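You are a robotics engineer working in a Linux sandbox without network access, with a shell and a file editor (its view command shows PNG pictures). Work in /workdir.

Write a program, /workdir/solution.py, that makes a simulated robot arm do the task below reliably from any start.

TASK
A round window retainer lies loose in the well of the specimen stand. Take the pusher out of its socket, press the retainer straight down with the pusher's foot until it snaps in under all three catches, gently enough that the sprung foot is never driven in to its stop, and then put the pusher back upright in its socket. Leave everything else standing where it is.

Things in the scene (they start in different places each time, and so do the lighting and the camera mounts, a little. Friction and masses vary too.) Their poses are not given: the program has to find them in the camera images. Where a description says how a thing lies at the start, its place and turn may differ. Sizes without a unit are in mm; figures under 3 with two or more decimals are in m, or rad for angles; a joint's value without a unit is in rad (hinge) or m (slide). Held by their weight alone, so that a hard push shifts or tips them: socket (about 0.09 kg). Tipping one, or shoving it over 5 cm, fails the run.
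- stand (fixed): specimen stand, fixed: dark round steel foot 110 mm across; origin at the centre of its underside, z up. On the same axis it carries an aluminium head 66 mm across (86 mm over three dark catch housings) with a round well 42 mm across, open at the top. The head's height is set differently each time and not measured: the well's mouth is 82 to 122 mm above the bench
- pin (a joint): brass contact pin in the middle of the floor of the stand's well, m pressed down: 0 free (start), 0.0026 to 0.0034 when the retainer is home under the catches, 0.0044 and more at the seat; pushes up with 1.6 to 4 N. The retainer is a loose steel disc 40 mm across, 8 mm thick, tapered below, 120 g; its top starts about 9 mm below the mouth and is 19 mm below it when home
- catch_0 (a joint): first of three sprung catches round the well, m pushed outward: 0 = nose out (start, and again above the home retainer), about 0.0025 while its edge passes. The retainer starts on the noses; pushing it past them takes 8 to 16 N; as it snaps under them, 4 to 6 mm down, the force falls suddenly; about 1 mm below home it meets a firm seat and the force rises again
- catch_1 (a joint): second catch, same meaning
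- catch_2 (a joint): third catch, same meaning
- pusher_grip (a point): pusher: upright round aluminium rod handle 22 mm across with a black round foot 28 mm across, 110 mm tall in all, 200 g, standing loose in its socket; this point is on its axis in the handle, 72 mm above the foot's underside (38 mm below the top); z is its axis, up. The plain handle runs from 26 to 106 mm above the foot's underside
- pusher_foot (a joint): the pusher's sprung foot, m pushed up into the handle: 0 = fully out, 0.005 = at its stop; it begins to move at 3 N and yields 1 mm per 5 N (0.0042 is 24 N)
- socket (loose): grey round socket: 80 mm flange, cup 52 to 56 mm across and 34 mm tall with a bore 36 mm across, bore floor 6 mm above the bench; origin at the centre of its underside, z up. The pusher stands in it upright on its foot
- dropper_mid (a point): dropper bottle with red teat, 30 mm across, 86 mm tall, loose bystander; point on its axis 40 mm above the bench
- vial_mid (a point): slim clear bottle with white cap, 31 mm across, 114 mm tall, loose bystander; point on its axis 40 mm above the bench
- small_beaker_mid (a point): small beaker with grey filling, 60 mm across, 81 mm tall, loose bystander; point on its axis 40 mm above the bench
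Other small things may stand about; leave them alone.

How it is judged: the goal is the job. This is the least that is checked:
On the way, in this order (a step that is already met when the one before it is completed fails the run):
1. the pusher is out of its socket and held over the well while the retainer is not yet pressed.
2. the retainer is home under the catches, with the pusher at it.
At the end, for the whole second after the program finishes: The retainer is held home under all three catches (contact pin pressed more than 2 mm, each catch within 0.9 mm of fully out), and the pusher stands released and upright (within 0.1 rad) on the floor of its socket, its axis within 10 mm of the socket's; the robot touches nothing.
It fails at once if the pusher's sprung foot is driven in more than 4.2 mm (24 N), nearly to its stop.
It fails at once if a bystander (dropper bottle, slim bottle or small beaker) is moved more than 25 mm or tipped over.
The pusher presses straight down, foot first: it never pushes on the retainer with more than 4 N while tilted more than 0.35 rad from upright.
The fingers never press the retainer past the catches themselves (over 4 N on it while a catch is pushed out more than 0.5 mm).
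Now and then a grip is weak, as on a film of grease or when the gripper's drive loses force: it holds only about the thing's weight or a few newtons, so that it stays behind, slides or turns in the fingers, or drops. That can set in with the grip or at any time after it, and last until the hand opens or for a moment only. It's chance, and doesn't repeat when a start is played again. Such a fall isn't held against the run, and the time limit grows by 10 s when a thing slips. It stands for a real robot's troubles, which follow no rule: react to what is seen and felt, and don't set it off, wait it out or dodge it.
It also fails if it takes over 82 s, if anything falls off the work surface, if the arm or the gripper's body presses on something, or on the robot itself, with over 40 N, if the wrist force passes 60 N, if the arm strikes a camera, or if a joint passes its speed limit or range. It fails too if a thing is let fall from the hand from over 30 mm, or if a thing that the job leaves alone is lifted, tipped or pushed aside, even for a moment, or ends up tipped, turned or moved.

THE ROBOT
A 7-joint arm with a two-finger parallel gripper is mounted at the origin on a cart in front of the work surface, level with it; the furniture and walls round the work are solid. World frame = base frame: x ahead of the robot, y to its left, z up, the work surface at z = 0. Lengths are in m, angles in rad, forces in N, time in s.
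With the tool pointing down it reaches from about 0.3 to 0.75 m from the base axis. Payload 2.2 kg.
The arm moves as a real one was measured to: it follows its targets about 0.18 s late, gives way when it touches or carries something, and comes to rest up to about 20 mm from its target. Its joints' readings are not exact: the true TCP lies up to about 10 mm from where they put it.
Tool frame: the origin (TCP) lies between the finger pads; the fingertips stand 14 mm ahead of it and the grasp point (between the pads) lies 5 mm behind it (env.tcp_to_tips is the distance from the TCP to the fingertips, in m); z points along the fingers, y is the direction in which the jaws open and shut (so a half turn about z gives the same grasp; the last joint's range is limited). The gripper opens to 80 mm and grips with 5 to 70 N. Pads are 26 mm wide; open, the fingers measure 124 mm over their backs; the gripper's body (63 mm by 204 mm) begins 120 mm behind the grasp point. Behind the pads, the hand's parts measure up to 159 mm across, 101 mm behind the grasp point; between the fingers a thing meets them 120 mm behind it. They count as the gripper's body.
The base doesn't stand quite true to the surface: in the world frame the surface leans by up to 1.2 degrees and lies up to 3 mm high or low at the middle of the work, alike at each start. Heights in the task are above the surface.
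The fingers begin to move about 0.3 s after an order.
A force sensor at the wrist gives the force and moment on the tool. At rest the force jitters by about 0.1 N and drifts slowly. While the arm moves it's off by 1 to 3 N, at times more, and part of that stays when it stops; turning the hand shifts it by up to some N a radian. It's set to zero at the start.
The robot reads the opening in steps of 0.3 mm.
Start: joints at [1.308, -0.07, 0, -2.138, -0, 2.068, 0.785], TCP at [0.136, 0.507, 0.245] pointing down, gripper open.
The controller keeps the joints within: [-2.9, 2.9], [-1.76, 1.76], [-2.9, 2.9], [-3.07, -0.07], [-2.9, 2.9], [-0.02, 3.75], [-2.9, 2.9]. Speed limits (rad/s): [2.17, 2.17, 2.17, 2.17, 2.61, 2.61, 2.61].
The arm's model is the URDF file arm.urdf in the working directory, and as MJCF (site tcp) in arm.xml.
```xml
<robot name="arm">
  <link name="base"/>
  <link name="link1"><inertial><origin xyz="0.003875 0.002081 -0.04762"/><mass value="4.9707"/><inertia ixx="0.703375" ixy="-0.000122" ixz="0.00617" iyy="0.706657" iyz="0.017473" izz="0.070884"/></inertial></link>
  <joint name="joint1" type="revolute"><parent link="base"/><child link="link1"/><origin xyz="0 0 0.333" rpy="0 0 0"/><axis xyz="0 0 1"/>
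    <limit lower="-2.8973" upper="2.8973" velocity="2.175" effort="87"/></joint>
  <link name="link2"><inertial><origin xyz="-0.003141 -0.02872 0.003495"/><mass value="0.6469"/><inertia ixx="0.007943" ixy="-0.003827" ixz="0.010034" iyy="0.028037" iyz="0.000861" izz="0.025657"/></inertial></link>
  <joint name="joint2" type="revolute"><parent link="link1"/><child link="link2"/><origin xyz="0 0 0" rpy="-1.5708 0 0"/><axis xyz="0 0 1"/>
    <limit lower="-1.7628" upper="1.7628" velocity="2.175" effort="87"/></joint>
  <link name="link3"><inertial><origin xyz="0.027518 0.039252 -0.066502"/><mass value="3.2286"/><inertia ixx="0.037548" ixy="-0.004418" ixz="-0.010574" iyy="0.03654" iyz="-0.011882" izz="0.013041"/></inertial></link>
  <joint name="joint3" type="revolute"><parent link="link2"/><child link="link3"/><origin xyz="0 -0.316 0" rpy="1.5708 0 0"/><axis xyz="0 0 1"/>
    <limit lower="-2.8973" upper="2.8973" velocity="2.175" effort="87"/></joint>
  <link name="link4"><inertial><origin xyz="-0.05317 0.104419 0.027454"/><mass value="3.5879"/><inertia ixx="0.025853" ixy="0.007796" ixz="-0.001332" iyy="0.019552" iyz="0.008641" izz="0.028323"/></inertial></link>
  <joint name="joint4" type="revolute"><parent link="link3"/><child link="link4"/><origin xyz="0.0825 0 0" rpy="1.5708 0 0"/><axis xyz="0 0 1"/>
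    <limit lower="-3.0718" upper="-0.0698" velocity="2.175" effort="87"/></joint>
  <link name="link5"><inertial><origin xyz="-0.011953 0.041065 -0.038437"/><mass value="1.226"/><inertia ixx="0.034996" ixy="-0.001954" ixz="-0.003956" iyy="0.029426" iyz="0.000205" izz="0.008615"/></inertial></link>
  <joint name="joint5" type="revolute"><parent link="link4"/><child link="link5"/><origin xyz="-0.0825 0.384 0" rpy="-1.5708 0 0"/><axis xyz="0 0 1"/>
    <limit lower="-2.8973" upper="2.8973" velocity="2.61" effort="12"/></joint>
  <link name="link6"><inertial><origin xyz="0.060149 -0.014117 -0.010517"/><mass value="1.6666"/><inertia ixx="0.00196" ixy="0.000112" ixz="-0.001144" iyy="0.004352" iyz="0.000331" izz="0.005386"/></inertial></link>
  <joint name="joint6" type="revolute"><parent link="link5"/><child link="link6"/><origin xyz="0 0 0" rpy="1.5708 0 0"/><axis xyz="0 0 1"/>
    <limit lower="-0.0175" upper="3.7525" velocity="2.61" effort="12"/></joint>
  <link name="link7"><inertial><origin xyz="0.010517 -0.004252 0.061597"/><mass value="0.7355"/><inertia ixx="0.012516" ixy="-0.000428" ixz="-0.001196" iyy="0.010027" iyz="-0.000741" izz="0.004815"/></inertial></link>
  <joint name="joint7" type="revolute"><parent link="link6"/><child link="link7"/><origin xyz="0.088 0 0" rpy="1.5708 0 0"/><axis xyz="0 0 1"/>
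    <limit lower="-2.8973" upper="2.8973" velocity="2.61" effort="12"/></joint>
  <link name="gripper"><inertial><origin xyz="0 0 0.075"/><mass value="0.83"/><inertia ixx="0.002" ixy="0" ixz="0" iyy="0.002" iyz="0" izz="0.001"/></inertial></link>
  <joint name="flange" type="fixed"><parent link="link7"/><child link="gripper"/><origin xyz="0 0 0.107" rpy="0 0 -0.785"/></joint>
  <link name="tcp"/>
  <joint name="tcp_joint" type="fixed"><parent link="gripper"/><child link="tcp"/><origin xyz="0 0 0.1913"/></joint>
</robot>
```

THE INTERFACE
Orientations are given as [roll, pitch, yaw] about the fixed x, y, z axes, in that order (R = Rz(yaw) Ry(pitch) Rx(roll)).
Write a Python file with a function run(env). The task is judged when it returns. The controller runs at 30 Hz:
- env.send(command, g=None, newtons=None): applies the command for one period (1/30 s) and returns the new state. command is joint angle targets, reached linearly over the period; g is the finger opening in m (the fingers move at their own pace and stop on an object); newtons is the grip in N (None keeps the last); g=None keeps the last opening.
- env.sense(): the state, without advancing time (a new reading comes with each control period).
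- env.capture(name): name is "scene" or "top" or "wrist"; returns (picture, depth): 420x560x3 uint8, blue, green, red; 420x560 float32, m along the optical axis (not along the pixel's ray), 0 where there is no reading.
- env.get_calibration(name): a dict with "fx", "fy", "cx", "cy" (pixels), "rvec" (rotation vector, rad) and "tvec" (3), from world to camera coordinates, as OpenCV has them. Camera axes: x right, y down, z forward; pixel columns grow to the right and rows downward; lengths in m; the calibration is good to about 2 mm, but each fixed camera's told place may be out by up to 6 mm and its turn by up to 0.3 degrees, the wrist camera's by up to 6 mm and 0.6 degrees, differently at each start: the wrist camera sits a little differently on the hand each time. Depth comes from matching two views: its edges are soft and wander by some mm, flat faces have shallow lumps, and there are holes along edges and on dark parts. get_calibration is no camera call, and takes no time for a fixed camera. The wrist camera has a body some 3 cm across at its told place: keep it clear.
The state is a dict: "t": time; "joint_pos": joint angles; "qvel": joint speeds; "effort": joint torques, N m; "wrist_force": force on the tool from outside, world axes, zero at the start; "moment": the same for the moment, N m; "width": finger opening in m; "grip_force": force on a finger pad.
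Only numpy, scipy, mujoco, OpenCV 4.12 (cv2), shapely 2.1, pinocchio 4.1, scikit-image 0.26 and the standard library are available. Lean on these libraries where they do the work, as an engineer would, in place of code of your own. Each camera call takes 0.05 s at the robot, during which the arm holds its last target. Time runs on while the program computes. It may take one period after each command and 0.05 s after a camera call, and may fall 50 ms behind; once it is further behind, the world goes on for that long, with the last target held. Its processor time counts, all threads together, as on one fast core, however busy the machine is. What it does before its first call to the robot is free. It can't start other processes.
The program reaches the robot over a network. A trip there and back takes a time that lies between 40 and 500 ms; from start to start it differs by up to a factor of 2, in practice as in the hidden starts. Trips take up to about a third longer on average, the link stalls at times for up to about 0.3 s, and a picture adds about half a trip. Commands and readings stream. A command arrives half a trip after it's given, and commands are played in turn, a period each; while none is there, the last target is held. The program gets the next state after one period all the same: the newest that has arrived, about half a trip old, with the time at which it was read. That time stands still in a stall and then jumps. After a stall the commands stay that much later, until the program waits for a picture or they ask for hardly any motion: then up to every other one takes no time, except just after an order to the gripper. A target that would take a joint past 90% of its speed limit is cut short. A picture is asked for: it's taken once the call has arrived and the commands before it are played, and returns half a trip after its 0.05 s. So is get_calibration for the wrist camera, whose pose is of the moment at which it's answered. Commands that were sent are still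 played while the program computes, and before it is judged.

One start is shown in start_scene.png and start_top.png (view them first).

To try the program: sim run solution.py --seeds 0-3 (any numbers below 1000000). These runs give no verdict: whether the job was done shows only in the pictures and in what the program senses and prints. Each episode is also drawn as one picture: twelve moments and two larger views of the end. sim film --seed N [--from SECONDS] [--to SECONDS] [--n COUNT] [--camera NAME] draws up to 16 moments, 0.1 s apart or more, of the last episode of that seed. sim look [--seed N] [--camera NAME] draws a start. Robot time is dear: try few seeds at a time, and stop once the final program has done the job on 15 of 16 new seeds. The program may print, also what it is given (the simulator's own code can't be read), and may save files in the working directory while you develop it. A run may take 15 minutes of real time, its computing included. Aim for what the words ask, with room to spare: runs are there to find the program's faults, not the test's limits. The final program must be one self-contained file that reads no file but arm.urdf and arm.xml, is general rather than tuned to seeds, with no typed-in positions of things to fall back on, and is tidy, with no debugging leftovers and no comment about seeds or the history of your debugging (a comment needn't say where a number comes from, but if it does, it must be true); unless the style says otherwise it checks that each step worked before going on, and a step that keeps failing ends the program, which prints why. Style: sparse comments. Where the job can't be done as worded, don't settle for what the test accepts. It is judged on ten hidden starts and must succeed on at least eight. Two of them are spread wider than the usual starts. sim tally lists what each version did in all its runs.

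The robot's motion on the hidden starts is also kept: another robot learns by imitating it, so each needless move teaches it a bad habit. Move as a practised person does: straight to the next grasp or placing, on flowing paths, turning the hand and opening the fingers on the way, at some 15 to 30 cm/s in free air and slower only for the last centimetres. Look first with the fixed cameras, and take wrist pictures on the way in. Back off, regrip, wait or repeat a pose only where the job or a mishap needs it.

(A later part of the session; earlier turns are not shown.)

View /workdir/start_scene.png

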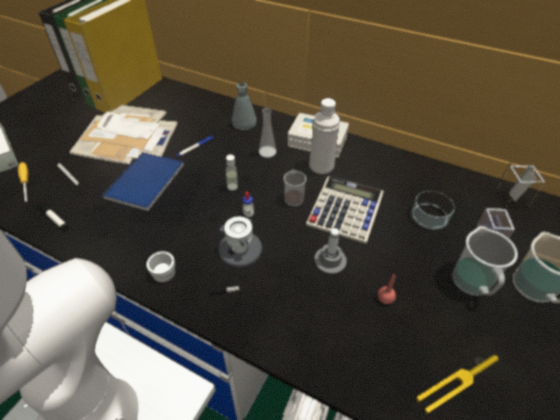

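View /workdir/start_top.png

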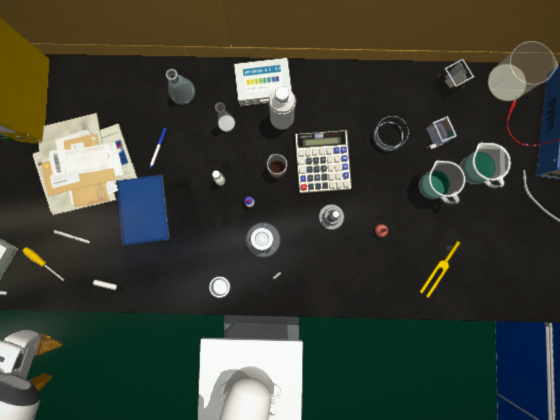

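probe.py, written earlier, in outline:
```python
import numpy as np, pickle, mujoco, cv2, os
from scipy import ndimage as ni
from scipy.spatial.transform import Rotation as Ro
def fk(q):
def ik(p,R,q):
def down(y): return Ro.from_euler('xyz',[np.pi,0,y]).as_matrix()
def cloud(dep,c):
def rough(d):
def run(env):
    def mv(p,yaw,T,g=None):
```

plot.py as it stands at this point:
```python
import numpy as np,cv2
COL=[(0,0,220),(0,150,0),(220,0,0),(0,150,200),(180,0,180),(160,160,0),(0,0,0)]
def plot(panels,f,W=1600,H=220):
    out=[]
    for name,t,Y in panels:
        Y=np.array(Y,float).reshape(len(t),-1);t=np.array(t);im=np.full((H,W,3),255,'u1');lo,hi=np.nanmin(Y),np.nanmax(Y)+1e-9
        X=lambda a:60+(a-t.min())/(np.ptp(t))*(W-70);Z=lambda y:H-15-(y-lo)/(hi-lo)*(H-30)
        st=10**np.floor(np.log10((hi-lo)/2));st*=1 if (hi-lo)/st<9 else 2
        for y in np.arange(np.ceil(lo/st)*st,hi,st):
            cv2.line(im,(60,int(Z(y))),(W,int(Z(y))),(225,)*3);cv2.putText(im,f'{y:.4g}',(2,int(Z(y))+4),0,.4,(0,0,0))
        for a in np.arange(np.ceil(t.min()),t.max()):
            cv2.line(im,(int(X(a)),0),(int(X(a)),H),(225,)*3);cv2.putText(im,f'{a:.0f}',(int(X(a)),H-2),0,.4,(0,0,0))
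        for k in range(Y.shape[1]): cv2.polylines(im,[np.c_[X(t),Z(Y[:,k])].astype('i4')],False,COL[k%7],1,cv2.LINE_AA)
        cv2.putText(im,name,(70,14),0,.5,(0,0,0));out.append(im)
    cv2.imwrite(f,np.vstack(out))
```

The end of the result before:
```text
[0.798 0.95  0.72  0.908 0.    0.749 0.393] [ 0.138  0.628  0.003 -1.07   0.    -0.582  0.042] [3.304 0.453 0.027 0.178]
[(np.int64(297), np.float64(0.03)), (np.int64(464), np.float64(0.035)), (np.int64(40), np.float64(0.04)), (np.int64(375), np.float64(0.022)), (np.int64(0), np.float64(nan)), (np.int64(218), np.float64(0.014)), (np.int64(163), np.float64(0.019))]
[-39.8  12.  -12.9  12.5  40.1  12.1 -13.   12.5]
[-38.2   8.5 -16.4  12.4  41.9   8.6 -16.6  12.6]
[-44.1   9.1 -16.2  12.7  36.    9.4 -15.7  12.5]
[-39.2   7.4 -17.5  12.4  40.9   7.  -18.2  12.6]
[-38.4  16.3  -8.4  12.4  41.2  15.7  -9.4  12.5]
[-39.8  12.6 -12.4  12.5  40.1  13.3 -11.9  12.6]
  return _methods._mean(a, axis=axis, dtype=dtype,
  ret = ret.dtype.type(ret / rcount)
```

```bash
cd /workdir; cat > a6.py <<'E'
import pickle,glob,numpy as np,cv2,sys
from probe import *
np.set_printoptions(precision=3,suppress=True,linewidth=160)
KQ=np.diag([40,30,50,25,35,25,10.]);KX=np.diag([400,400,400,15,15,15.]);DQ=np.diag([4,6,5,5,3,2,1.]);DX=np.diag([37,37,37,2,2,2.])
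A=[];b=[];JJ=[]
for f in sorted(glob.glob(sys.argv[1])):
    d=pickle.load(open(f,'rb'));L=[l[:2] for l in d['log']]
    qc=np.array([q for q,s in L]);t=np.array([s['t'] for q,s in L]);q=np.array([s['joint_pos'] for q,s in L]);v=np.array([s['qvel'] for q,s in L]);tau=np.array([s['effort'] for q,s in L])
    F=np.array([s['wrist_force'] for q,s in L]);Wd=np.array([s['width'] for q,s in L])
    i=np.arange(len(q));lags=np.arange(0,20,.1);R_=[];TC=[];X=[]
    for k in i:
        p,R,J=fk(q[k]);D.qvel[:]=0;mujoco.mj_forward(m,D);G=D.qfrc_bias.copy();D.qvel[:]=v[k];mujoco.mj_forward(m,D);M=np.zeros((7,7));mujoco.mj_fullM(m,D,M)
        Jf=J.copy();Jf[:3]+=np.cross(J[3:].T,-.1913*R[:,2]).T
        e=np.array([np.interp(k-lags,i,qc[:,j]) for j in range(7)]).T-q[k]
        TC.append(e@(KQ+Jf.T@KX@Jf)-(DQ+Jf.T@DX@Jf)@v[k]);R_.append(tau[k]-G);X.append((J,R,M,D.qfrc_bias-G))
    TC=np.array(TC);R_=np.array(R_);off=np.zeros(7)
    from scipy.ndimage import uniform_filter1d as uf
    for _ in range(3):
        c=uf(abs(TC+off-R_[:,None]).sum(2),15,axis=0);li=c.argmin(1);tc=TC[i,li];off=np.median(R_-tc,0)
    print(f,'off',off,'lag',np.median(lags[li]),np.median(c.min(1)))
    for k in range(2,len(t)-2):
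        if not(.05<t[k+1]-t[k-1]<.09):continue
        a=(v[k+1]-v[k-1])/(t[k+1]-t[k-1])
        if abs(a).max()>1.5 or F[k,2]>1.5 or c[k].min()>.6: continue
        J,R,M,C=X[k];r=tc[k]-C-M@a
        for j in range(7):
            if abs(v[k-1:k+2,j]).min()>.006:
                e=np.eye(7)[j]
                A.append(np.r_[e*np.sign(v[k,j]),e*float(sys.argv[2]),J[2,j],J[2,j]*(Wd[k]<.025),J[3:,j]@np.cross(R[:,0],[0,0,1])*float(sys.argv[3])]);b.append(r[j]);JJ.append(j)
A=np.array(A);b=np.array(b);JJ=np.array(JJ);w=np.ones(len(b))
for _ in range(8):
    x=np.linalg.lstsq(A*w[:,None],b*w,rcond=None)[0];w=1/np.sqrt(1+((A@x-b)/.05)**2)
print(x[:7],x[7:14],x[14:]);print([(int(np.sum(JJ==j)),float(np.median(abs(A@x-b)[JJ==j]).round(3))) for j in range(7) if (JJ==j).any()])
E
python3 a6.py 'data/p*' 1 0; python3 a6.py 'data/p*' 0 1
```

```text
data/p4_1124.pkl off [-0.095  0.147 -0.101 -0.072 -0.003 -0.013 -0.087] lag 8.3 0.09694846067104644
data/p5_1125.pkl off [-0.05   0.151 -0.05  -0.063 -0.002 -0.011 -0.089] lag 10.5 0.1130379078994506
[0.796 0.983 0.597 0.892 0.    0.769 0.413] [ 0.229 -0.388  0.124 -0.176 -0.    -0.064  0.107] [2.383 0.    0.   ]
[(166, 0.044), (341, 0.038), (16, 0.019), (256, 0.032), (143, 0.013), (72, 0.005)]
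data/p4_1124.pkl off [-0.095  0.147 -0.101 -0.072 -0.003 -0.013 -0.087] lag 8.3 0.09694846067104644
data/p5_1125.pkl off [-0.05   0.151 -0.05  -0.063 -0.002 -0.011 -0.089] lag 10.5 0.1130379078994506
[0.596 0.986 0.714 1.374 0.    0.773 0.518] [-0.  0.  0.  0.  0.  0.  0.] [ 3.503  0.    -0.164]
[(166, 0.109), (341, 0.046), (16, 0.026), (256, 0.108), (143, 0.016), (72, 0.009)]
```

```bash
cd /workdir; cat > solution.py <<'E'
"""Press the window retainer home with the pusher and put the pusher back in its socket."""
from collections import deque, namedtuple

import cv2
import mujoco
import numpy as np
from scipy import ndimage
from scipy.optimize import least_squares
from scipy.spatial.transform import Rotation

DT = 1 / 30
UP = np.array([0.0, 0.0, 1.0])

# Sizes of the things, m.
PUSHER_LENGTH = 0.110
ROD_WIDTH = 0.022
CUP_HEIGHT = 0.034
BORE_FLOOR = 0.006
RETAINER_LOOSE = 0.009
RETAINER_HOME = 0.019
FINGER_HALF_WIDTH = 0.0125
PUSHER_WEIGHT = 2.0

GRIP_HEIGHT = 0.068      # TCP above the foot's underside
GRIP_FORCE = 60.0
OPENING = 0.048
CLEARANCE = 0.050        # under the carried foot; leaves room for the rod to slide
FAST, NEAR, SLOW = 0.27, 0.10, 0.03
PRESS_LIMIT = 19.5

# The arm as identified: a joint spring plus a Cartesian spring at the flange, with dry friction.
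JOINT_K = np.diag([40.0, 30, 50, 25, 35, 25, 10])
JOINT_D = np.diag([4.0, 6, 5, 5, 3, 2, 1])
FLANGE_K = np.diag([400.0, 400, 400, 15, 15, 15])
FLANGE_D = np.diag([37.0, 37, 37, 2, 2, 2])
FRICTION = np.array([0.76, 0.92, 0.70, 0.86, 0.70, 0.74, 0.40])
TORQUE_BIAS = np.array([0.23, -0.39, 0.12, -0.18, 0.0, -0.06, 0.11])
HAND_LOAD = 2.4


class Failure(Exception):
    """The job can't go on."""


class Mishap(Exception):
    """A step went wrong and may be tried again."""


class Lost(Mishap):
    """The pusher has left the fingers."""


def unit(v):
    return v / np.linalg.norm(v)


def pointing_down(yaw):
    return Rotation.from_euler("xyz", [np.pi, 0, yaw]).as_matrix()


def turn_onto(a, b):
    """Smallest rotation that takes direction a to direction b."""
    return Rotation.align_vectors([b], [a])[0].as_matrix()


def thin(points, count):
    return points[::max(1, len(points) // count)]


# ---------------------------------------------------------------- perception

def camera_pose(cal):
    R = cv2.Rodrigues(np.asarray(cal["rvec"], float))[0]
    return -R.T @ np.asarray(cal["tvec"], float), R.T


def back_project(depth, cal, origin, R):
    v, u = np.indices(depth.shape)
    rays = np.stack([(u - cal["cx"]) / cal["fx"], (v - cal["cy"]) / cal["fy"], np.ones(depth.shape)], -1)
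    return (rays * depth[..., None]) @ R.T + origin


def above_bench(points):
    """The points with z measured from the bench's plane."""
    flat = thin(points[np.abs(points[:, 2]) < 0.02], 4000)
    if len(flat) < 100:
        raise Failure("the bench is not in view")
    A = np.c_[flat[:, :2], np.ones(len(flat))]
    keep = np.ones(len(flat), bool)
    for band in (0.010, 0.006, 0.005, 0.005):
        plane = np.linalg.lstsq(A[keep], flat[keep, 2], rcond=None)[0]
        keep = np.abs(A @ plane - flat[:, 2]) < band
    return points - np.outer(points[:, :2] @ plane[:2] + plane[2], UP)


def fixed_cloud(env, name):
    depth = env.capture(name)[1]
    cal = env.get_calibration(name)
    points = back_project(depth, cal, *camera_pose(cal))[depth > 0]
    x, y, z = points.T
    return above_bench(points[(x > 0.22) & (x < 0.9) & (np.abs(y) < 0.6) & (z > -0.03) & (z < 0.5)])


class HeightMap:
    CELL = 0.004
    CORNER = np.array([0.22, -0.6])

    def __init__(self, points):
        cells = ((points[:, :2] - self.CORNER) / self.CELL).astype(int)
        self.z = np.full((171, 301), -1.0)
        np.maximum.at(self.z, tuple(cells.T), points[:, 2])
        self.xy = self.CORNER + (np.moveaxis(np.indices(self.z.shape), 0, -1) + 0.5) * self.CELL

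    def share(self, r0, r1, z0, z1):
        """For each cell, the share of the ring r0..r1 round it whose height is z0..z1 (all in mm)."""
        r = np.hypot(*np.mgrid[-16:17, -16:17]) * self.CELL * 1e3
        ring = ((r >= r0) & (r <= r1)).astype(float)
        inside = (self.z * 1e3 > z0) & (self.z * 1e3 < z1)
        hits, seen = (cv2.filter2D(m.astype(float), -1, ring) for m in (inside, self.z > -1))
        return hits / np.maximum(seen, 0.4 * ring.sum())

    def like_stand(self):
        return self.share(0, 28, 62, 138) * (1 - self.share(48, 60, 45, 999)) * (1 + self.share(44, 52, 6, 24)) / 2

    def like_pusher(self):
        rod = self.share(0, 8, 85, 132) * (1 - self.share(20, 36, 60, 999))
        return rod * self.share(19, 28, 17, 46) * (1 - self.share(36, 46, 20, 999))


def survey(top, scene):
    """Rough places of the well's mouth and of the socket, from the two fixed cameras."""
    maps = HeightMap(top), HeightMap(scene)
    reach = np.linalg.norm(maps[0].xy, axis=-1)
    places = []
    for name, likeness in (("stand", HeightMap.like_stand), ("pusher", HeightMap.like_pusher)):
        score = likeness(maps[0]) * (0.3 + ndimage.maximum_filter(likeness(maps[1]), 9))
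        score[(reach < 0.28) | (reach > 0.78)] = 0
        if score.max() < 0.04:
            raise Failure(f"the fixed cameras show no {name}")
        best = maps[0].xy[np.unravel_index(score.argmax(), score.shape)]
        peak = (score > 0.7 * score.max()) & (np.linalg.norm(maps[0].xy - best, axis=-1) < 0.02)
        places.append(maps[0].xy[peak].mean(0))
    head = top[np.linalg.norm(top[:, :2] - places[0], axis=1) < 0.03]
    return np.r_[places[0], np.percentile(head[:, 2], 80)], np.r_[places[1], 0.0]


class Lathe:
    """A round body, given by its visible outline as (radius, height) in mm."""
    STEP = 0.00025
    FAR = 0.006

    def __init__(self, *outlines):
        empty = np.ones((1040, 280), np.uint8)
        for line in outlines:
            cv2.polylines(empty, [np.round((np.array(line) + [0, 100]) * 4).astype(np.int32)], False, 0)
        self.table = np.minimum(ndimage.distance_transform_edt(empty) * self.STEP, self.FAR)

    def distance(self, points, origin, axis=UP, order=1):
        d = points - origin
        z = d @ axis
        r = np.sqrt(np.maximum((d * d).sum(-1) - z * z, 0))
        return ndimage.map_coordinates(self.table, [(z + 0.1) / self.STEP, r / self.STEP],
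                                       order=order, cval=self.FAR)

    def search(self, points, origins, axes=(UP,), tolerance=0.003):
        """The pose among those given that explains most points."""
        points = thin(points, 350)
        scores = np.array([np.minimum(self.distance(points, origins[:, None], a, 0), tolerance).sum(1)
                           for a in axes])
        i, j = np.unravel_index(scores.argmin(), scores.shape)
        return origins[j], axes[i]

    def fit(self, points, origin, axis=UP, may_tilt=False):
        """Refined origin and axis, and the points that lie on the body."""
        near = thin(points[self.distance(points, origin, axis) < 0.005], 1500)
        if len(near) < 30:
            return origin, axis, near[:0]
        across = turn_onto(UP, axis)[:, :2]

        def pose(x):
            return origin + x[:3] * 1e-3, unit(axis + across @ x[3:] * 0.02) if may_tilt else axis

        x = np.zeros(5 if may_tilt else 3)
        for scale in (1.5, 0.6):
            x = least_squares(lambda x: self.distance(near, *pose(x)) * 1e3, x,
                              loss="cauchy", f_scale=scale, max_nfev=15, xtol=1e-3).x
        return *pose(x), points[self.distance(points, *pose(x)) < 0.0015]


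HEAD = Lathe([(21.3, -8), (21.3, -1), (22.3, 0), (30.5, 0), (31.7, -1.5), (31.7, -25)])
SOCKET = Lathe([(17.8, 22), (18.5, 33), (19.5, 34), (24.5, 34), (26, 32), (28, 5), (38, 5), (40, 2)])
PUSHER = Lathe([(0, 110), (7.5, 110), (10, 107), (10.6, 103), (10.6, 20)], [(10, 10), (13, 10), (14, 8), (14, 0)])


def grid(*ranges):
    """All offsets on a grid given in mm, in m."""
    return np.stack(np.meshgrid(*ranges), -1).reshape(-1, 3) * 1e-3


def find_upright(body, points, guess, radius, heights, least):
    """Origin of an upright round body near the guess, or None."""
    d = points - guess
    points = points[(np.hypot(d[:, 0], d[:, 1]) < radius + 0.03) & (d[:, 2] > heights[0]) & (d[:, 2] < heights[1])]
    if len(points) < least:
        return None
    wide, fine = np.arange(-28, 29, 4), np.arange(-4.5, 5, 1.5)
    origin = body.search(points, guess + grid(wide, wide, np.arange(-15, 16, 3)), tolerance=0.004)[0]
    origin = body.search(points, origin + grid(fine, fine, fine[1:-1]), tolerance=0.002)[0]
    origin, _, on_body = body.fit(points, origin)
    return origin if len(on_body) >= least else None


def find_mouth(points, guess):
    return find_upright(HEAD, points, guess, 0.033, (-0.03, 0.025), 700)


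def find_socket(points, guess):
    return find_upright(SOCKET, points, guess, 0.03, (0.016, 0.052), 250)


def find_standing(points, guess):
    return find_upright(PUSHER, points, guess, 0.011, (0.045, 0.135), 350)


def apart_from(points, foot, axis):
    """The points that are not on the pusher."""
    along = np.clip((points - foot) @ axis, 0, PUSHER_LENGTH)
    return points[np.linalg.norm(points - foot - np.outer(along, axis), axis=1) > 0.017]


Hold = namedtuple("Hold", "foot axis")
PLAIN_HOLD = Hold(GRIP_HEIGHT * UP, -UP)


def find_held(points, expected):
    """The pusher's pose in the tool frame, or None; it may have slid or turned between the pads."""
    points = points[(np.abs(points[:, 1]) < 0.016) & (np.linalg.norm(points, axis=1) < 0.13)]
    points = points[np.linalg.norm(np.cross(points, expected.axis), axis=1) < 0.016 + 0.5 * np.abs(points @ expected.axis)]
    if len(points) < 300:
        return None
    best = None
    for tilt in np.arange(-0.48, 0.49, 0.08):
        axis = Rotation.from_rotvec([0, tilt, 0]).apply(expected.axis)
        slide, shift = np.mgrid[-0.115:-0.02:0.003, -0.012:0.013:0.003].reshape(2, -1, 1)
        foot = PUSHER.search(points, slide * axis + shift * np.cross(axis, [0, 1, 0]), [axis])[0]
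        cost = np.minimum(PUSHER.distance(thin(points, 1000), foot, axis), 0.003).sum()
        if best is None or cost < best[0]:
            best = cost, foot, axis
    foot, axis, on_body = PUSHER.fit(points, *best[1:], may_tilt=True)
    return Hold(foot, axis) if len(on_body) > 300 else None


class WristCamera:
    def __init__(self, env, arm):
        self.env, self.arm = env, arm
        self.cal = env.get_calibration("wrist")
        origin, R = camera_pose(self.cal)
        p, hand = arm.pose()
        self.origin, self.R = hand.T @ (origin - p), hand.T @ R
        self.centred = False

    def centre_on_fingers(self, fingers):
        """Take out the mount's error by the inner and side faces of the open fingers."""
        fingers = fingers[(fingers[:, 2] > -0.05) & (fingers[:, 2] < 0.005)]
        faces = []
        for half in (fingers[fingers[:, 1] < 0], fingers[fingers[:, 1] > 0]):
            if len(half) < 300:
                return np.zeros(3)
            inner = np.median(half[half[:, 0] < np.percentile(half[:, 0], 15), 1])
            side = np.percentile(half[np.abs(half[:, 1] - inner) > 0.003, 0], 75)
            faces.append([FINGER_HALF_WIDTH - side, -inner, 0])
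        self.centred = True
        return np.clip(np.mean(faces, 0), -0.009, 0.009)

    def look(self):
        """All but the fingers, as points in the tool frame and in the world."""
        picture, depth = self.env.capture("wrist")
        self.arm.read(self.env.sense())
        points = back_project(depth, self.cal, self.origin, self.R)
        orange = cv2.inRange(cv2.cvtColor(picture, cv2.COLOR_BGR2HSV), (10, 100, 30), (30, 255, 255))
        orange[points[..., 2] > 0.025] = 0
        if not self.centred:
            shift = self.centre_on_fingers(points[(cv2.erode(orange, np.ones((5, 5))) > 0) & (depth > 0)])
            self.origin = self.origin + shift
            points += shift
        points = points[(cv2.dilate(orange, np.ones((7, 7))) == 0) & (depth > 0)]
        p, R = self.arm.pose()
        return points, points @ R.T + p


# ---------------------------------------------------------------- motion

class Kinematics:
    def __init__(self):
        self.model = mujoco.MjModel.from_xml_path("arm.xml")
        self.data = mujoco.MjData(self.model)
        self.low, self.high = self.model.jnt_range.T + [[0.06], [-0.06]]

    def forward(self, q):
        self.data.qpos[:] = q
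        mujoco.mj_kinematics(self.model, self.data)
        return self.data.site_xpos[0].copy(), self.data.site_xmat[0].reshape(3, 3).copy()

    def jacobian(self, point):
        """Of a point on the hand, at the joints last given to forward()."""
        mujoco.mj_comPos(self.model, self.data)
        J = np.zeros((6, 7))
        mujoco.mj_jac(self.model, self.data, J[:3], J[3:], point, self.model.body("gripper").id)
        return J

    def inverse(self, p, R, q, rounds=3):
        """The upper arm's roll is used sparingly, so that the elbow stays up."""
        weight = np.array([1, 1, 0.002, 1, 1, 1, 1])
        for _ in range(rounds):
            at, turned = self.forward(q)
            error = np.r_[p - at, cv2.Rodrigues(R @ turned.T)[0].ravel()]
            J = self.jacobian(at)
            step = weight * (J.T @ np.linalg.solve(J * weight @ J.T + 1e-5 * np.eye(6), error))
            q = np.clip(q + step / max(1, np.abs(step).max() / 0.3), self.low, self.high)
        return q

    def spring_offset(self, q, v, a, torque, lift):
        """How far the target must lead q for the arm's springs to give this motion, torque and lift."""
        p, R = self.forward(q)
        J = self.jacobian(p)
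        flange = self.jacobian(self.data.body("gripper").xpos.copy())
        mujoco.mj_makeM(self.model, self.data)
        inertial = np.zeros(7)
        mujoco.mj_mulM(self.model, self.data, inertial, a)
        torque = torque + inertial + (JOINT_D + flange.T @ FLANGE_D @ flange) @ v + J[2] * lift
        return np.linalg.solve(JOINT_K + flange.T @ FLANGE_K @ flange, torque)


def flowing(start, legs, blend=0.5):
    """Samples along straight legs (end, seconds), with the corners and changes of speed rounded."""
    times = np.cumsum([0] + [max(seconds, 1e-6) for _, seconds in legs])
    knots = np.array([start] + [end for end, _ in legs])
    window = np.hanning(round(blend / DT) + 2)[1:-1]
    t = np.arange(1 - len(window), np.ceil(times[-1] / DT) + len(window)) * DT
    return np.array([np.convolve(np.interp(t, times, k), window / window.sum(), "valid") for k in knots.T]).T[1:]


class Arm:
    def __init__(self, env, kinematics):
        self.env, self.kin = env, kinematics
        self.forces = deque(maxlen=8)
        self.read(env.sense())
        self.q = np.array(self.state["joint_pos"])
        self.p, self.R = self.kin.forward(self.q)
        self.v, self.a, self.drag = np.zeros((3, 7))
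        self.trail = deque([self.q], maxlen=24)
        self.load = self.lift = 0.0
        self.opening = self.newtons = None
        self.holding = False

    def read(self, state):
        self.state = state
        self.forces.append(np.array(state["wrist_force"]))

    def pose(self):
        return self.kin.forward(self.state["joint_pos"])

    def force(self, samples=2):
        return np.mean(list(self.forces)[-samples:], 0)

    def stray(self):
        """The joints' offset from the recent path, whatever the link's delay."""
        trail = np.array(self.trail)
        ahead = np.diff(trail, axis=0, prepend=trail[:1])
        gap = trail - self.state["joint_pos"]
        back = np.clip((gap * ahead).sum(1) / ((ahead * ahead).sum(1) + 1e-14), 0, 1)
        gap -= back[:, None] * ahead
        return gap[(gap * gap).sum(1).argmin()]

    def follow(self, q, push=0.0):
        """One period towards joints q, pressing down with `push` newtons."""
        v = (q - self.q) / DT
        self.a += 0.6 * ((v - self.v) / DT - self.a)
        self.q, self.v = q, v
        self.p, self.R = self.kin.forward(q)
        stray = self.stray() if push == 0 else np.zeros(7)
        wish = v + 2.0 * (stray - np.clip(stray, -0.0008, 0.0008))
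        self.drag += (np.sign(wish) - self.drag) * np.minimum(np.abs(wish) * DT / 0.0004, 0.4)
        self.lift += 0.25 * (HAND_LOAD + self.load - self.lift)
        self.trail.append(q)
        target = q + self.kin.spring_offset(q, v, self.a, FRICTION * self.drag + TORQUE_BIAS, self.lift - push)
        self.read(self.env.send(target, self.opening, self.newtons))
        if self.holding and self.state["width"] < 0.6 * ROD_WIDTH:
            self.holding, self.load = False, 0.0
            self.brake()
            raise Lost("the pusher slipped out of the fingers")

    def step(self, p, R, push=0.0):
        self.follow(self.kin.inverse(p, R, self.q), push)

    def brake(self):
        for _ in range(10):
            self.follow(self.q + 0.72 * self.v * DT)

    def wait(self, seconds, until=lambda: False):
        for _ in range(round(seconds / DT)):
            if until():
                return True
            self.follow(self.q)
        return until()

    def move(self, legs, R=None, turn_by=0, until=lambda: False, blend=0.5):
        """Flow through legs (point, speed), turned to R by the end of leg `turn_by`. True if `until` ends it."""
        start = self.R
        turn = np.zeros(3) if R is None else Rotation.from_matrix(R @ start.T).as_rotvec()
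        points = np.array([self.p] + [p for p, _ in legs])
        seconds = np.linalg.norm(np.diff(points, axis=0), axis=1) / [speed for _, speed in legs]
        seconds[turn_by] = max(seconds[turn_by], np.linalg.norm(turn) / 0.9)
        timed = [(np.r_[p, i >= turn_by], t) for i, (p, t) in enumerate(zip(points[1:], seconds))]
        for x in flowing(np.r_[self.p, 0], timed, blend):
            self.step(x[:3], cv2.Rodrigues(turn * x[3])[0] @ start)
            if until():
                self.brake()
                return True
        return False

    def close(self):
        self.opening, self.newtons = 0.0, GRIP_FORCE
        widths = deque(maxlen=4)

        def shut():
            widths.append(self.state["width"])
            return max(widths) < ROD_WIDTH + 0.004 and np.ptp(widths) < 0.0004 and self.state["grip_force"] > 0.5

        self.wait(2.0, shut)
        if abs(self.state["width"] - ROD_WIDTH) > 0.005:
            raise Lost("the fingers did not close on the handle")
        self.holding, self.load = True, PUSHER_WEIGHT

    def open(self):
        self.holding, self.load, self.opening = False, 0.0, OPENING
        if not self.wait(2.5, lambda: self.state["width"] > ROD_WIDTH + 0.012):
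            raise Failure("the fingers don't open")


# ---------------------------------------------------------------- the job

class Job:
    def __init__(self, env, kinematics):
        self.arm = Arm(env, kinematics)
        self.top = fixed_cloud(env, "top")
        self.mouth, self.socket = survey(self.top, fixed_cloud(env, "scene"))
        self.camera = WristCamera(env, self.arm)
        middle = self.mouth + self.socket
        self.hand = pointing_down(np.arctan2(middle[1], middle[0]))
        self.hold = PLAIN_HOLD

    def upright(self):
        """The hand's turn in which the held pusher is upright, and the step from its foot to the TCP."""
        R = turn_onto(self.arm.R @ self.hold.axis, UP) @ self.arm.R
        return R, -R @ self.hold.foot

    def look_holding(self):
        local, world = self.camera.look()
        hold = find_held(local, self.hold)
        if hold is None:
            raise Lost("the pusher is not seen in the fingers")
        self.hold = hold
        p, R = self.arm.pose()
        print("hold", hold.foot * 1e3, hold.axis, "err", (p - self.arm.p) * 1e3)
        return apart_from(world, p + R @ hold.foot, R @ hold.axis)

    def take(self):
        arm = self.arm
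        arm.opening = OPENING
        above = self.socket + (BORE_FLOOR + PUSHER_LENGTH + 0.045) * UP
        side = unit((arm.p - above) * [1, 1, 0])
        arm.move([(above + 0.05 * side + 0.045 * UP, FAST), (above, 0.2)], self.hand)
        world = self.camera.look()[1]
        foot = find_standing(world, self.socket + BORE_FLOOR * UP)
        self.socket = find_socket(apart_from(world, foot, UP), foot - BORE_FLOOR * UP)
        print("foot", foot * 1e3, "socket", self.socket * 1e3, "err", (arm.pose()[0] - arm.p) * 1e3)
        arm.move([(foot + 0.120 * UP, NEAR), (foot + GRIP_HEIGHT * UP, 0.15)])
        arm.close()
        print("grasp err", (arm.pose()[0] - arm.p) * 1e3, arm.state["width"], arm.state["grip_force"])

    def carry(self, rim):
        arm = self.arm
        R, offset = self.upright()
        cruise = self.mouth[2] + CLEARANCE + offset[2]
        end = rim + CLEARANCE * UP + offset
        arm.move([(np.r_[arm.p[:2], cruise + 0.01], 0.2), (np.r_[end[:2], cruise], FAST), (end, 0.2)], R, 1)

    def press(self):
        arm = self.arm
        self.mouth = find_mouth(self.look_holding(), self.mouth)
        print("mouth", self.mouth * 1e3)
        R, offset = self.upright()
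        arm.wait(0.1)
        zero = arm.force(4)[2]
        touch = self.mouth - RETAINER_LOOSE * UP + offset
        arm.move([(touch + 0.025 * UP, NEAR), (touch + 0.008 * UP, 0.06), (touch, SLOW)], R)
        push, peak = 0.0, 0.0
        while push < 24:
            push += (6.0 if push < 6 else 3.0) * DT
            arm.step(touch - push / 2000 * UP, R, push)
            force = arm.force()[2] - zero
            depth = touch[2] - arm.pose()[0][2] - max(force - 3, 0) / 5000
            peak = max(peak, force)
            if depth > 0.009 or force > PRESS_LIMIT:
                break
        print("press", push, force, peak, depth, (arm.pose()[0] - touch) * 1e3)
        here = arm.pose()[0]
        start = arm.p
        for s in np.linspace(0, 1, 12):
            arm.step(start + s * (np.r_[touch[:2], here[2]] - start), R, push + s * (3 - push))
        world = self.look_holding()
        mouth = find_mouth(world, self.mouth)
        p, R = arm.pose()
        print("after", (p + R @ self.hold.foot - mouth) * 1e3, mouth * 1e3)

    def put_back(self):
        arm = self.arm
        self.socket = find_socket(self.look_holding(), self.socket)
        print("socket", self.socket * 1e3)
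        R, offset = self.upright()
        floor = self.socket + BORE_FLOOR * UP + offset
        arm.move([(floor + 0.045 * UP, NEAR), (floor + 0.008 * UP, 0.07), (floor - 0.002 * UP, SLOW)], R)
        arm.wait(0.3)
        print("place", (arm.pose()[0] - floor) * 1e3, arm.force(4))
        arm.open()
        arm.move([(arm.p + 0.1 * UP, 0.2)])
        world = self.camera.look()[1]
        foot = find_standing(world, self.socket + BORE_FLOOR * UP)
        print("end", (foot - find_socket(apart_from(world, foot, UP), self.socket)) * 1e3)

    def do(self):
        self.take()
        self.carry(self.mouth)
        self.press()
        self.carry(self.socket + CUP_HEIGHT * UP)
        self.put_back()


def run(env):
    kinematics = Kinematics()
    try:
        Job(env, kinematics).do()
    except Failure as why:
        print("stopped:", why)
E
cat > t1.py <<'E'
import pickle,glob,time,numpy as np
import solution as S
np.set_printoptions(precision=1,suppress=True,linewidth=160)
class E:
    def __init__(s,d): s.d=d;s.st=d['s'];s.w=d['wrist'][0]
    def capture(s,n): return s.w if n=='wrist' else s.d[n][0]
    def get_calibration(s,n): return s.d[n][1]
    def sense(s): return s.st
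k=S.Kinematics()
for f in sorted(glob.glob('data/[gp]*')):
    D=pickle.load(open(f,'rb'));e=E(D.get('d',D));t=time.process_time();j=S.Job(e,k);print(f,j.mouth*1e3,j.socket*1e3,time.process_time()-t)
    maps=S.HeightMap(j.top),S.HeightMap(S.fixed_cloud(e,'scene'))
    for L,c in((S.HeightMap.like_stand,j.mouth),(S.HeightMap.like_pusher,j.socket)):
        far=np.linalg.norm(maps[0].xy-c[:2],axis=-1)>.04
        print('   ',[(round(L(m)[~far].max(),2).item(),round(L(m)[far].max(),2).item()) for m in maps])
    for i,(pic,s,c) in enumerate(D.get('pics',[])):
        e.w,e.st=pic,s;t=time.process_time();w=j.camera.look()[1]
        if i<2: ft=S.find_standing(w,j.socket+.006*S.UP);print(ft*1e3,S.find_socket(S.apart_from(w,ft,S.UP),j.socket)*1e3,j.camera.origin*1e3,time.process_time()-t)
        else: print(S.find_mouth(w,j.mouth)*1e3,time.process_time()-t)
E
python3 t1.py
```

```text
data/g0_984.pkl [493.2 127.4 100.7] [ 401.5 -177.5    0. ] 13.652564420999997
    [(0.9, 0.3), (0.88, 0.42)]
    [(0.89, 0.25), (0.89, 0.14)]
data/g1_979.pkl [ 474.4 -208.1   79.3] [524.9 206.    0. ] 5.581487940999999
    [(0.92, 0.35), (0.83, 0.34)]
    [(0.84, 0.47), (0.84, 0.12)]
data/g2_983.pkl [472.   64.  100.5] [ 513.5 -186.5    0. ] 0.4521531709999991
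    [(0.92, 0.41), (0.87, 0.36)]
    [(0.95, 0.19), (0.78, 0.15)]
data/g3_982.pkl [ 458.7 -127.6   86.3] [511.8 112.7   0. ] 3.647058174999998
    [(0.9, 0.35), (0.85, 0.33)]
    [(0.93, 0.31), (0.95, 0.12)]
data/p4_1124.pkl [448.7  52.   89.4] [ 458. -200.    0.] 0.4828469859999984
    [(0.93, 0.32), (0.86, 0.35)]
    [(0.91, 0.26), (0.84, 0.09)]
[ 461.3 -203.4    8.8] [ 460.9 -204.6    2.9] [  79.3   -8.6 -171.1] 74.31075806700001
[ 461.3 -202.7    8.5] [ 461.3 -203.8    2.7] [  79.3   -8.6 -171.1] 2.277745146000001
[453.9  44.6  94.6] 0.5492318459999979
[453.9  45.4  94.3] 0.5669294759999843
data/p5_1125.pkl [ 460.  -146.    97.5] [497.4  91.7   0. ] 2.4725835870000026
    [(0.93, 0.35), (0.83, 0.43)]
    [(0.85, 0.28), (0.79, 0.15)]
[507.3  85.8   7.1] [504.6  85.5   1.2] [  82.5   -7.4 -171.1] 18.714146718999984
[507.5  86.4   6.8] [504.4  85.7   0.9] [  82.5   -7.4 -171.1] 1.7968807620000007
[ 471.4 -151.7  101.5] 0.8984185179999997
[ 471.7 -151.   101.3] 0.9897273509999991
```

```bash
cd /workdir; env | grep -i thread; time OPENBLAS_NUM_THREADS=1 OMP_NUM_THREADS=1 python3 -m cProfile -s tottime t1.py | grep -v '^    \[' | head -40; time python3 t1.py | tail -6
```

```text
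data/g0_984.pkl [493.2 127.4 100.7] [ 401.5 -177.5    0. ] 1.9190622379999986
data/g1_979.pkl [ 474.4 -208.1   79.3] [524.9 206.    0. ] 5.626206721999999
data/g2_983.pkl [472.   64.  100.5] [ 513.5 -186.5    0. ] 0.5313146319999973
data/g3_982.pkl [ 458.7 -127.6   86.3] [511.8 112.7   0. ] 3.247449402000001
data/p4_1124.pkl [448.7  52.   89.4] [ 458. -200.    0.] 2.361965228999999
[ 461.3 -203.4    8.8] [ 460.9 -204.6    2.9] [  79.3   -8.6 -171.1] 58.552848705
[ 461.3 -202.7    8.5] [ 461.3 -203.8    2.7] [  79.3   -8.6 -171.1] 4.1437608619999935
[453.9  44.6  94.6] 0.2247144640000016
[453.9  45.4  94.3] 0.2478590529999991
data/p5_1125.pkl [ 460.  -146.    97.5] [497.4  91.7   0. ] 11.079318162000007
[507.3  85.8   7.1] [504.6  85.5   1.2] [  82.5   -7.4 -171.1] 34.56546910899999
[507.5  86.4   6.8] [504.4  85.7   0.9] [  82.5   -7.4 -171.1] 6.531778158000009
[ 471.4 -151.7  101.5] 0.4900628399999789
[ 471.7 -151.   101.3] 0.22142272099998195
         682860 function calls (664802 primitive calls) in 156.404 seconds

   Ordered by: internal time

   ncalls  tottime  percall  cumtime  percall filename:lineno(function)
      524   78.060    0.149  104.132    0.199 solution.py:158(distance)
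       26   19.693    0.757   22.750    0.875 solution.py:77(back_project)
     3038   17.262    0.006   17.262    0.006 {built-in method numpy.asarray}
     2229    8.108    0.004    8.108    0.004 {method 'reduce' of 'numpy.ufunc' objects}
      504    7.260    0.014    7.260    0.014 {filter2D}
        6    5.976    0.996    5.976    0.996 {built-in method _pickle.load}
   100/97    2.930    0.029    2.960    0.031 {built-in method _imp.create_dynamic}
     1013    2.300    0.002    2.300    0.002 {method 'read' of '_io.BufferedReader' objects}
       50    2.137    0.043    2.138    0.043 shape_base.py:380(stack)
      511    1.428    0.003    1.428    0.003 {built-in method marshal.loads}
     1912    1.263    0.001    1.263    0.001 {method 'astype' of 'numpy.ndarray' objects}
   100/81    1.101    0.011    1.449    0.018 {built-in method _imp.exec_dynamic}
      305    1.094    0.004    1.106    0.004 numeric.py:1779(indices)
        3    1.040    0.347    2.354    0.785 _morphology.py:2436(distance_transform_edt)
      610    0.731    0.001    0.772    0.001 _linalg.py:2623(norm)
      524    0.658    0.001    0.658    0.001 {built-in method scipy.ndimage._nd_image.geometric_transform}
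       18    0.345    0.019   23.088    1.283 solution.py:96(fixed_cloud)
        4    0.195    0.049    0.931    0.233 solution.py:225(apart_from)
       24    0.190    0.008  104.142    4.339 solution.py:165(search)
       98    0.184    0.002    0.244    0.002 _decomp_svd.py:16(svd)
  741/703    0.171    0.000    0.418    0.001 {built-in method builtins.__build_class__}
    [(0.93, 0.35), (0.83, 0.43)]
    [(0.85, 0.28), (0.79, 0.15)]
[507.3  85.8   7.1] [504.6  85.5   1.2] [  82.5   -7.4 -171.1] 17.600687608999998
[507.5  86.4   6.8] [504.4  85.7   0.9] [  82.5   -7.4 -171.1] 26.909033042000004
[ 471.4 -151.7  101.5] 1.2430521150000118
[ 471.7 -151.   101.3] 29.155045566999988

real	2m39.866s
user	0m19.837s
sys	2m14.969s

real	2m11.447s
user	0m21.196s
sys	1m48.789s
```

```bash
cd /workdir; cat > ed.py <<'E'
import re
s=open('solution.py').read()
def rep(a,b):
    global s
    assert s.count(a)==1,(s.count(a),a)
    s=s.replace(a,b)
def between(a,b,new):
    global s
    i=s.index(a);j=s.index(b,i);s=s[:i]+new+s[j:]
def save(): open('solution.py','w').write(s)
E
cat > e1.py <<'E'
from ed import *
between("def back_project","def above_bench",'''def transformed(points, origin, R):
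    return cv2.transform(points.reshape(-1, 1, 3), np.c_[R, origin]).reshape(points.shape)


def back_project(depth, cal, origin, R):
    points = cv2.merge([np.asarray(depth, np.float32)] * 3)
    points[..., 0] *= ((np.arange(depth.shape[1]) - cal["cx"]) / cal["fx"]).astype(np.float32)
    points[..., 1] *= ((np.arange(depth.shape[0]) - cal["cy"]) / cal["fy"]).astype(np.float32)[:, None]
    return transformed(points, origin, R)


def around(points, centre, radius, low=-np.inf, high=np.inf):
    """The points in an upright cylinder, its ends given from the centre."""
    x, y, z = (points[:, i] - float(centre[i]) for i in range(3))
    return points[(x * x + y * y < radius ** 2) & (z > low) & (z < high)]


''')
rep("    return points - np.outer(points[:, :2] @ plane[:2] + plane[2], UP)","    points[:, 2] -= points[:, 0] * plane[0] + points[:, 1] * plane[1] + plane[2]\n    return points")
rep("self.z = np.full((171, 301), -1.0)","self.z = np.full((171, 301), -1.0, np.float32)")
rep("(r <= r1)).astype(float)","(r <= r1)).astype(np.float32)")
rep("m.astype(float), -1","m.astype(np.float32), -1")
between("    def distance(self","    def fit(",'''    def distance(self, points, origin, axis=UP):
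        d = points - origin
        z = d @ axis
        r = np.sqrt(np.maximum((d * d).sum(1) - z * z, 0))
        return ndimage.map_coordinates(self.table, [(z + 0.1) / self.STEP, r / self.STEP], order=1, cval=self.FAR)

    def search(self, points, origin, frame, xs, ys, zs, tolerance):
        """Cost and origin of the best match on a grid of shifts (mm) in the frame whose z is the axis."""
        x, y, z = ((points - origin) @ frame / self.STEP).T.astype(np.float32)
        shifts = np.array([(a, b) for a in xs for b in ys], np.float32) * 4
        rows, columns = self.table.shape
        r = np.minimum(np.hypot(x - shifts[:, :1], y - shifts[:, 1:]) + 0.5, columns - 1).astype(np.int32)
        table = np.minimum(self.table, tolerance).ravel()
        costs = np.array([table[r + np.clip(z - 4 * dz + 400.5, 0, rows - 1).astype(np.int32) * columns].mean(1)
                          for dz in zs])
        i, j = np.unravel_index(costs.argmin(), costs.shape)
        return costs[i, j], origin + frame @ np.r_[shifts[j] / 4, zs[i]] * 1e-3

''')
rep("* self.STEP, self.FAR)\n","* self.STEP, self.FAR).astype(np.float32)\n")
rep("order=1, cval=self.FAR)","float, order=1,\n                                       cval=self.FAR)")
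between("def grid(","def find_mouth",'''def find_upright(body, points, guess, radius, heights, least):
    """Origin of an upright round body near the guess, or None."""
    points = around(points, guess, radius + 0.03, *heights)
    if len(points) < least:
        return None
    wide, fine = np.arange(-28, 29, 4), np.arange(-4.5, 5, 1.5)
    origin = body.search(thin(points, 350), guess, np.eye(3), wide, wide, np.arange(-15, 16, 3), 0.004)[1]
    origin = body.search(thin(points, 1000), origin, np.eye(3), fine, fine, fine[1:-1], 0.002)[1]
    origin, _, on_body = body.fit(points, origin)
    return origin if len(on_body) >= least else None


''')
between("    best = None\n    for tilt","    foot, axis, on_body",'''    tries = []
    for tilt in np.arange(-0.48, 0.49, 0.06):
        axis = unit(Rotation.from_rotvec([0, tilt, 0]).apply(expected.axis) * [1, 0, 1])
        frame = np.c_[np.cross([0, 1, 0], axis), [0, 1, 0], axis]
        tries.append((*PUSHER.search(thin(points, 700), np.zeros(3), frame, np.arange(-14, 15, 2), [0],
                                     np.arange(-120, -20, 2), 0.002), axis))
    best = min(tries, key=lambda t: t[0])
''')
rep("    points = points[(np.abs(points[:, 1]) < 0.016) & (np.linalg.norm(points, axis=1) < 0.13)]","    points = points[np.abs(points[:, 1]) < 0.016]\n    points = points[np.linalg.norm(points, axis=1) < 0.12]")
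rep("points += shift","points += shift.astype(np.float32)")
rep("return points, points @ R.T + p","return points, transformed(points, p, R)")
rep("    along = np.clip((points - foot)","    points = around(points, foot, 0.1, -0.15, 0.15)\n    points = points[points[:, 2] > 0.012]\n    along = np.clip((points - foot)")
rep("    kinematics = Kinematics()\n","    cv2.setNumThreads(1)\n    kinematics = Kinematics()\n")
save()
E
python3 e1.py; time python3 t1.py | grep -v '^    \['
cat > dev.py <<'E'

import pickle as _pk, os as _os, traceback as _tb
_run=run
class _Log:
    def __init__(s,e): s.e=e;s.log=[];s.pics=[];s.cal={};s.tcp_to_tips=e.tcp_to_tips
    def send(s,q,g=None,n=None):
        st=s.e.send(q,g,n);a=_ARM[0];s.log.append((np.array(q),st,a.q.copy(),g));return st
    def sense(s): return s.e.sense()
    def capture(s,n):
        r=s.e.capture(n);s.pics.append((n,r,s.e.sense(),len(s.log)));return r
    def get_calibration(s,n):
        s.cal[n]=s.e.get_calibration(n);return s.cal[n]
_ARM=[None];_ai=Arm.__init__
def _init(s,*a): _ARM[0]=s;_ai(s,*a)
Arm.__init__=_init
def run(env):
    np.set_printoptions(precision=2,suppress=True,linewidth=160)
    e=_Log(env)
    try: _run(e)
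    except Exception: print(_tb.format_exc())
    name='data/r%03d_%d.pkl'%(len(_os.listdir('data')),_os.getpid());print(name,'t=',env.sense()['t'])
    _pk.dump(dict(log=e.log,pics=e.pics,cal=e.cal),open(name,'wb'))
E
cat > off.py <<'E'
# free-space check of the controller against the identified arm model
import numpy as np,mujoco,solution as S
from plot import plot
class Env:
    def __init__(s,lag=9,fr=1.0):
        s.m=mujoco.MjModel.from_xml_path('arm.xml');s.m.opt.timestep=1/900;s.m.dof_frictionloss[:]=np.array([.8,.98,.7,.89,.7,.77,.41])*fr;s.m.dof_solref[:]=[.003,1];s.m.dof_solimp[:,:2]=.9999
        s.d=mujoco.MjData(s.m);s.d.qpos[:]=[1.308,-.066,0,-2.138,0,2.068,.785];s.c=s.d.qpos.copy();s.Q=[s.st()]*lag;s.log=[]
    def st(s): return dict(t=s.d.time,joint_pos=s.d.qpos.copy(),qvel=s.d.qvel.copy(),wrist_force=np.zeros(3),width=.022,grip_force=60)
    def sense(s): return s.Q[0]
    def send(s,c,g,n):
        m,d=s.m,s.d
        for i in range(30):
            mujoco.mj_step1(m,d);J=np.zeros((6,7));mujoco.mj_jacBody(m,d,J[:3],J[3:],8);T=np.zeros((3,7));mujoco.mj_jacSite(m,d,T,None,0)
            d.qfrc_applied[:]=(S.JOINT_K+J.T@S.FLANGE_K@J)@(s.c+(c-s.c)*(i+1)/30-d.qpos)-(S.JOINT_D+J.T@S.FLANGE_D@J)@d.qvel+d.qfrc_bias-S.TORQUE_BIAS*1.2-T[2]*2.5
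            mujoco.mj_step2(m,d)
        s.c=c;s.Q=s.Q[1:]+[s.st()];s.log.append((c,d.qpos.copy(),s.a.q));return s.Q[0]
if __name__=="__main__":
  P=[]
  for fr in(1,.85):
    e=Env(fr=fr);k=S.Kinematics();a=e.a=S.Arm(e,k)
    a.move([([.45,-.15,.2],.27),([.48,-.2,.16],.2)],S.pointing_down(0));a.wait(.4)
    a.move([([.485,-.195,.125],.1),([.485,-.195,.075],.15)]);a.wait(.6)
    a.move([([.485,-.195,.22],.2),([.45,.1,.21],.27)]);a.wait(.4)
    a.move([([.453,.097,.18],.1),([.453,.097,.165],.06),([.453,.097,.155],.03)]);a.wait(2)
    c,q,r=map(np.array,zip(*e.log));t=np.arange(len(c))/30
    P+=[('perr',t,[1e3*(k.forward(x)[0]-k.forward(y)[0]) for x,y in zip(q,r)]),('qerr',t,(q-r)*1e3),('lead',t,(c-r)*1e3)]
  plot(P,'a.png')
E
python3 off.py
```

View /workdir/a.png

```text
data/g0_984.pkl [493.2 127.4 100.7] [ 401.5 -177.5    0. ] 1.1391130890000003
data/g1_979.pkl [ 474.4 -208.1   79.3] [524.9 206.    0. ] 1.5085897390000014
data/g2_983.pkl [472.   64.  100.5] [ 513.5 -186.5    0. ] 0.7775431180000023
data/g3_982.pkl [ 458.7 -127.6   86.3] [511.8 112.7   0. ] 0.4686008909999977
data/p4_1124.pkl [448.7  52.   89.4] [ 458. -200.    0.] 2.1133590820000023
[ 461.3 -203.4    8.8] [ 460.9 -204.6    2.9] [  79.3   -8.6 -171.1] 0.28588324199999704
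[ 461.3 -202.7    8.5] [ 461.3 -203.8    2.7] [  79.3   -8.6 -171.1] 0.11132856600000096
[453.9  44.6  94.6] 0.05658571900000098
[453.9  45.4  94.3] 0.1294503440000021
data/p5_1125.pkl [ 460.  -146.    97.5] [497.4  91.7   0. ] 1.8102450060000024
[507.3  85.8   7.1] [504.6  85.5   1.2] [  82.5   -7.4 -171.1] 0.1808898350000021
[507.5  86.4   6.8] [504.4  85.7   0.9] [  82.5   -7.4 -171.1] 0.08699471299999928
[ 471.3 -151.7  101.5] 0.04586494899999849
[ 471.7 -151.   101.3] 0.0442805710000016

real	0m32.825s
user	0m12.368s
sys	0m19.006s
```

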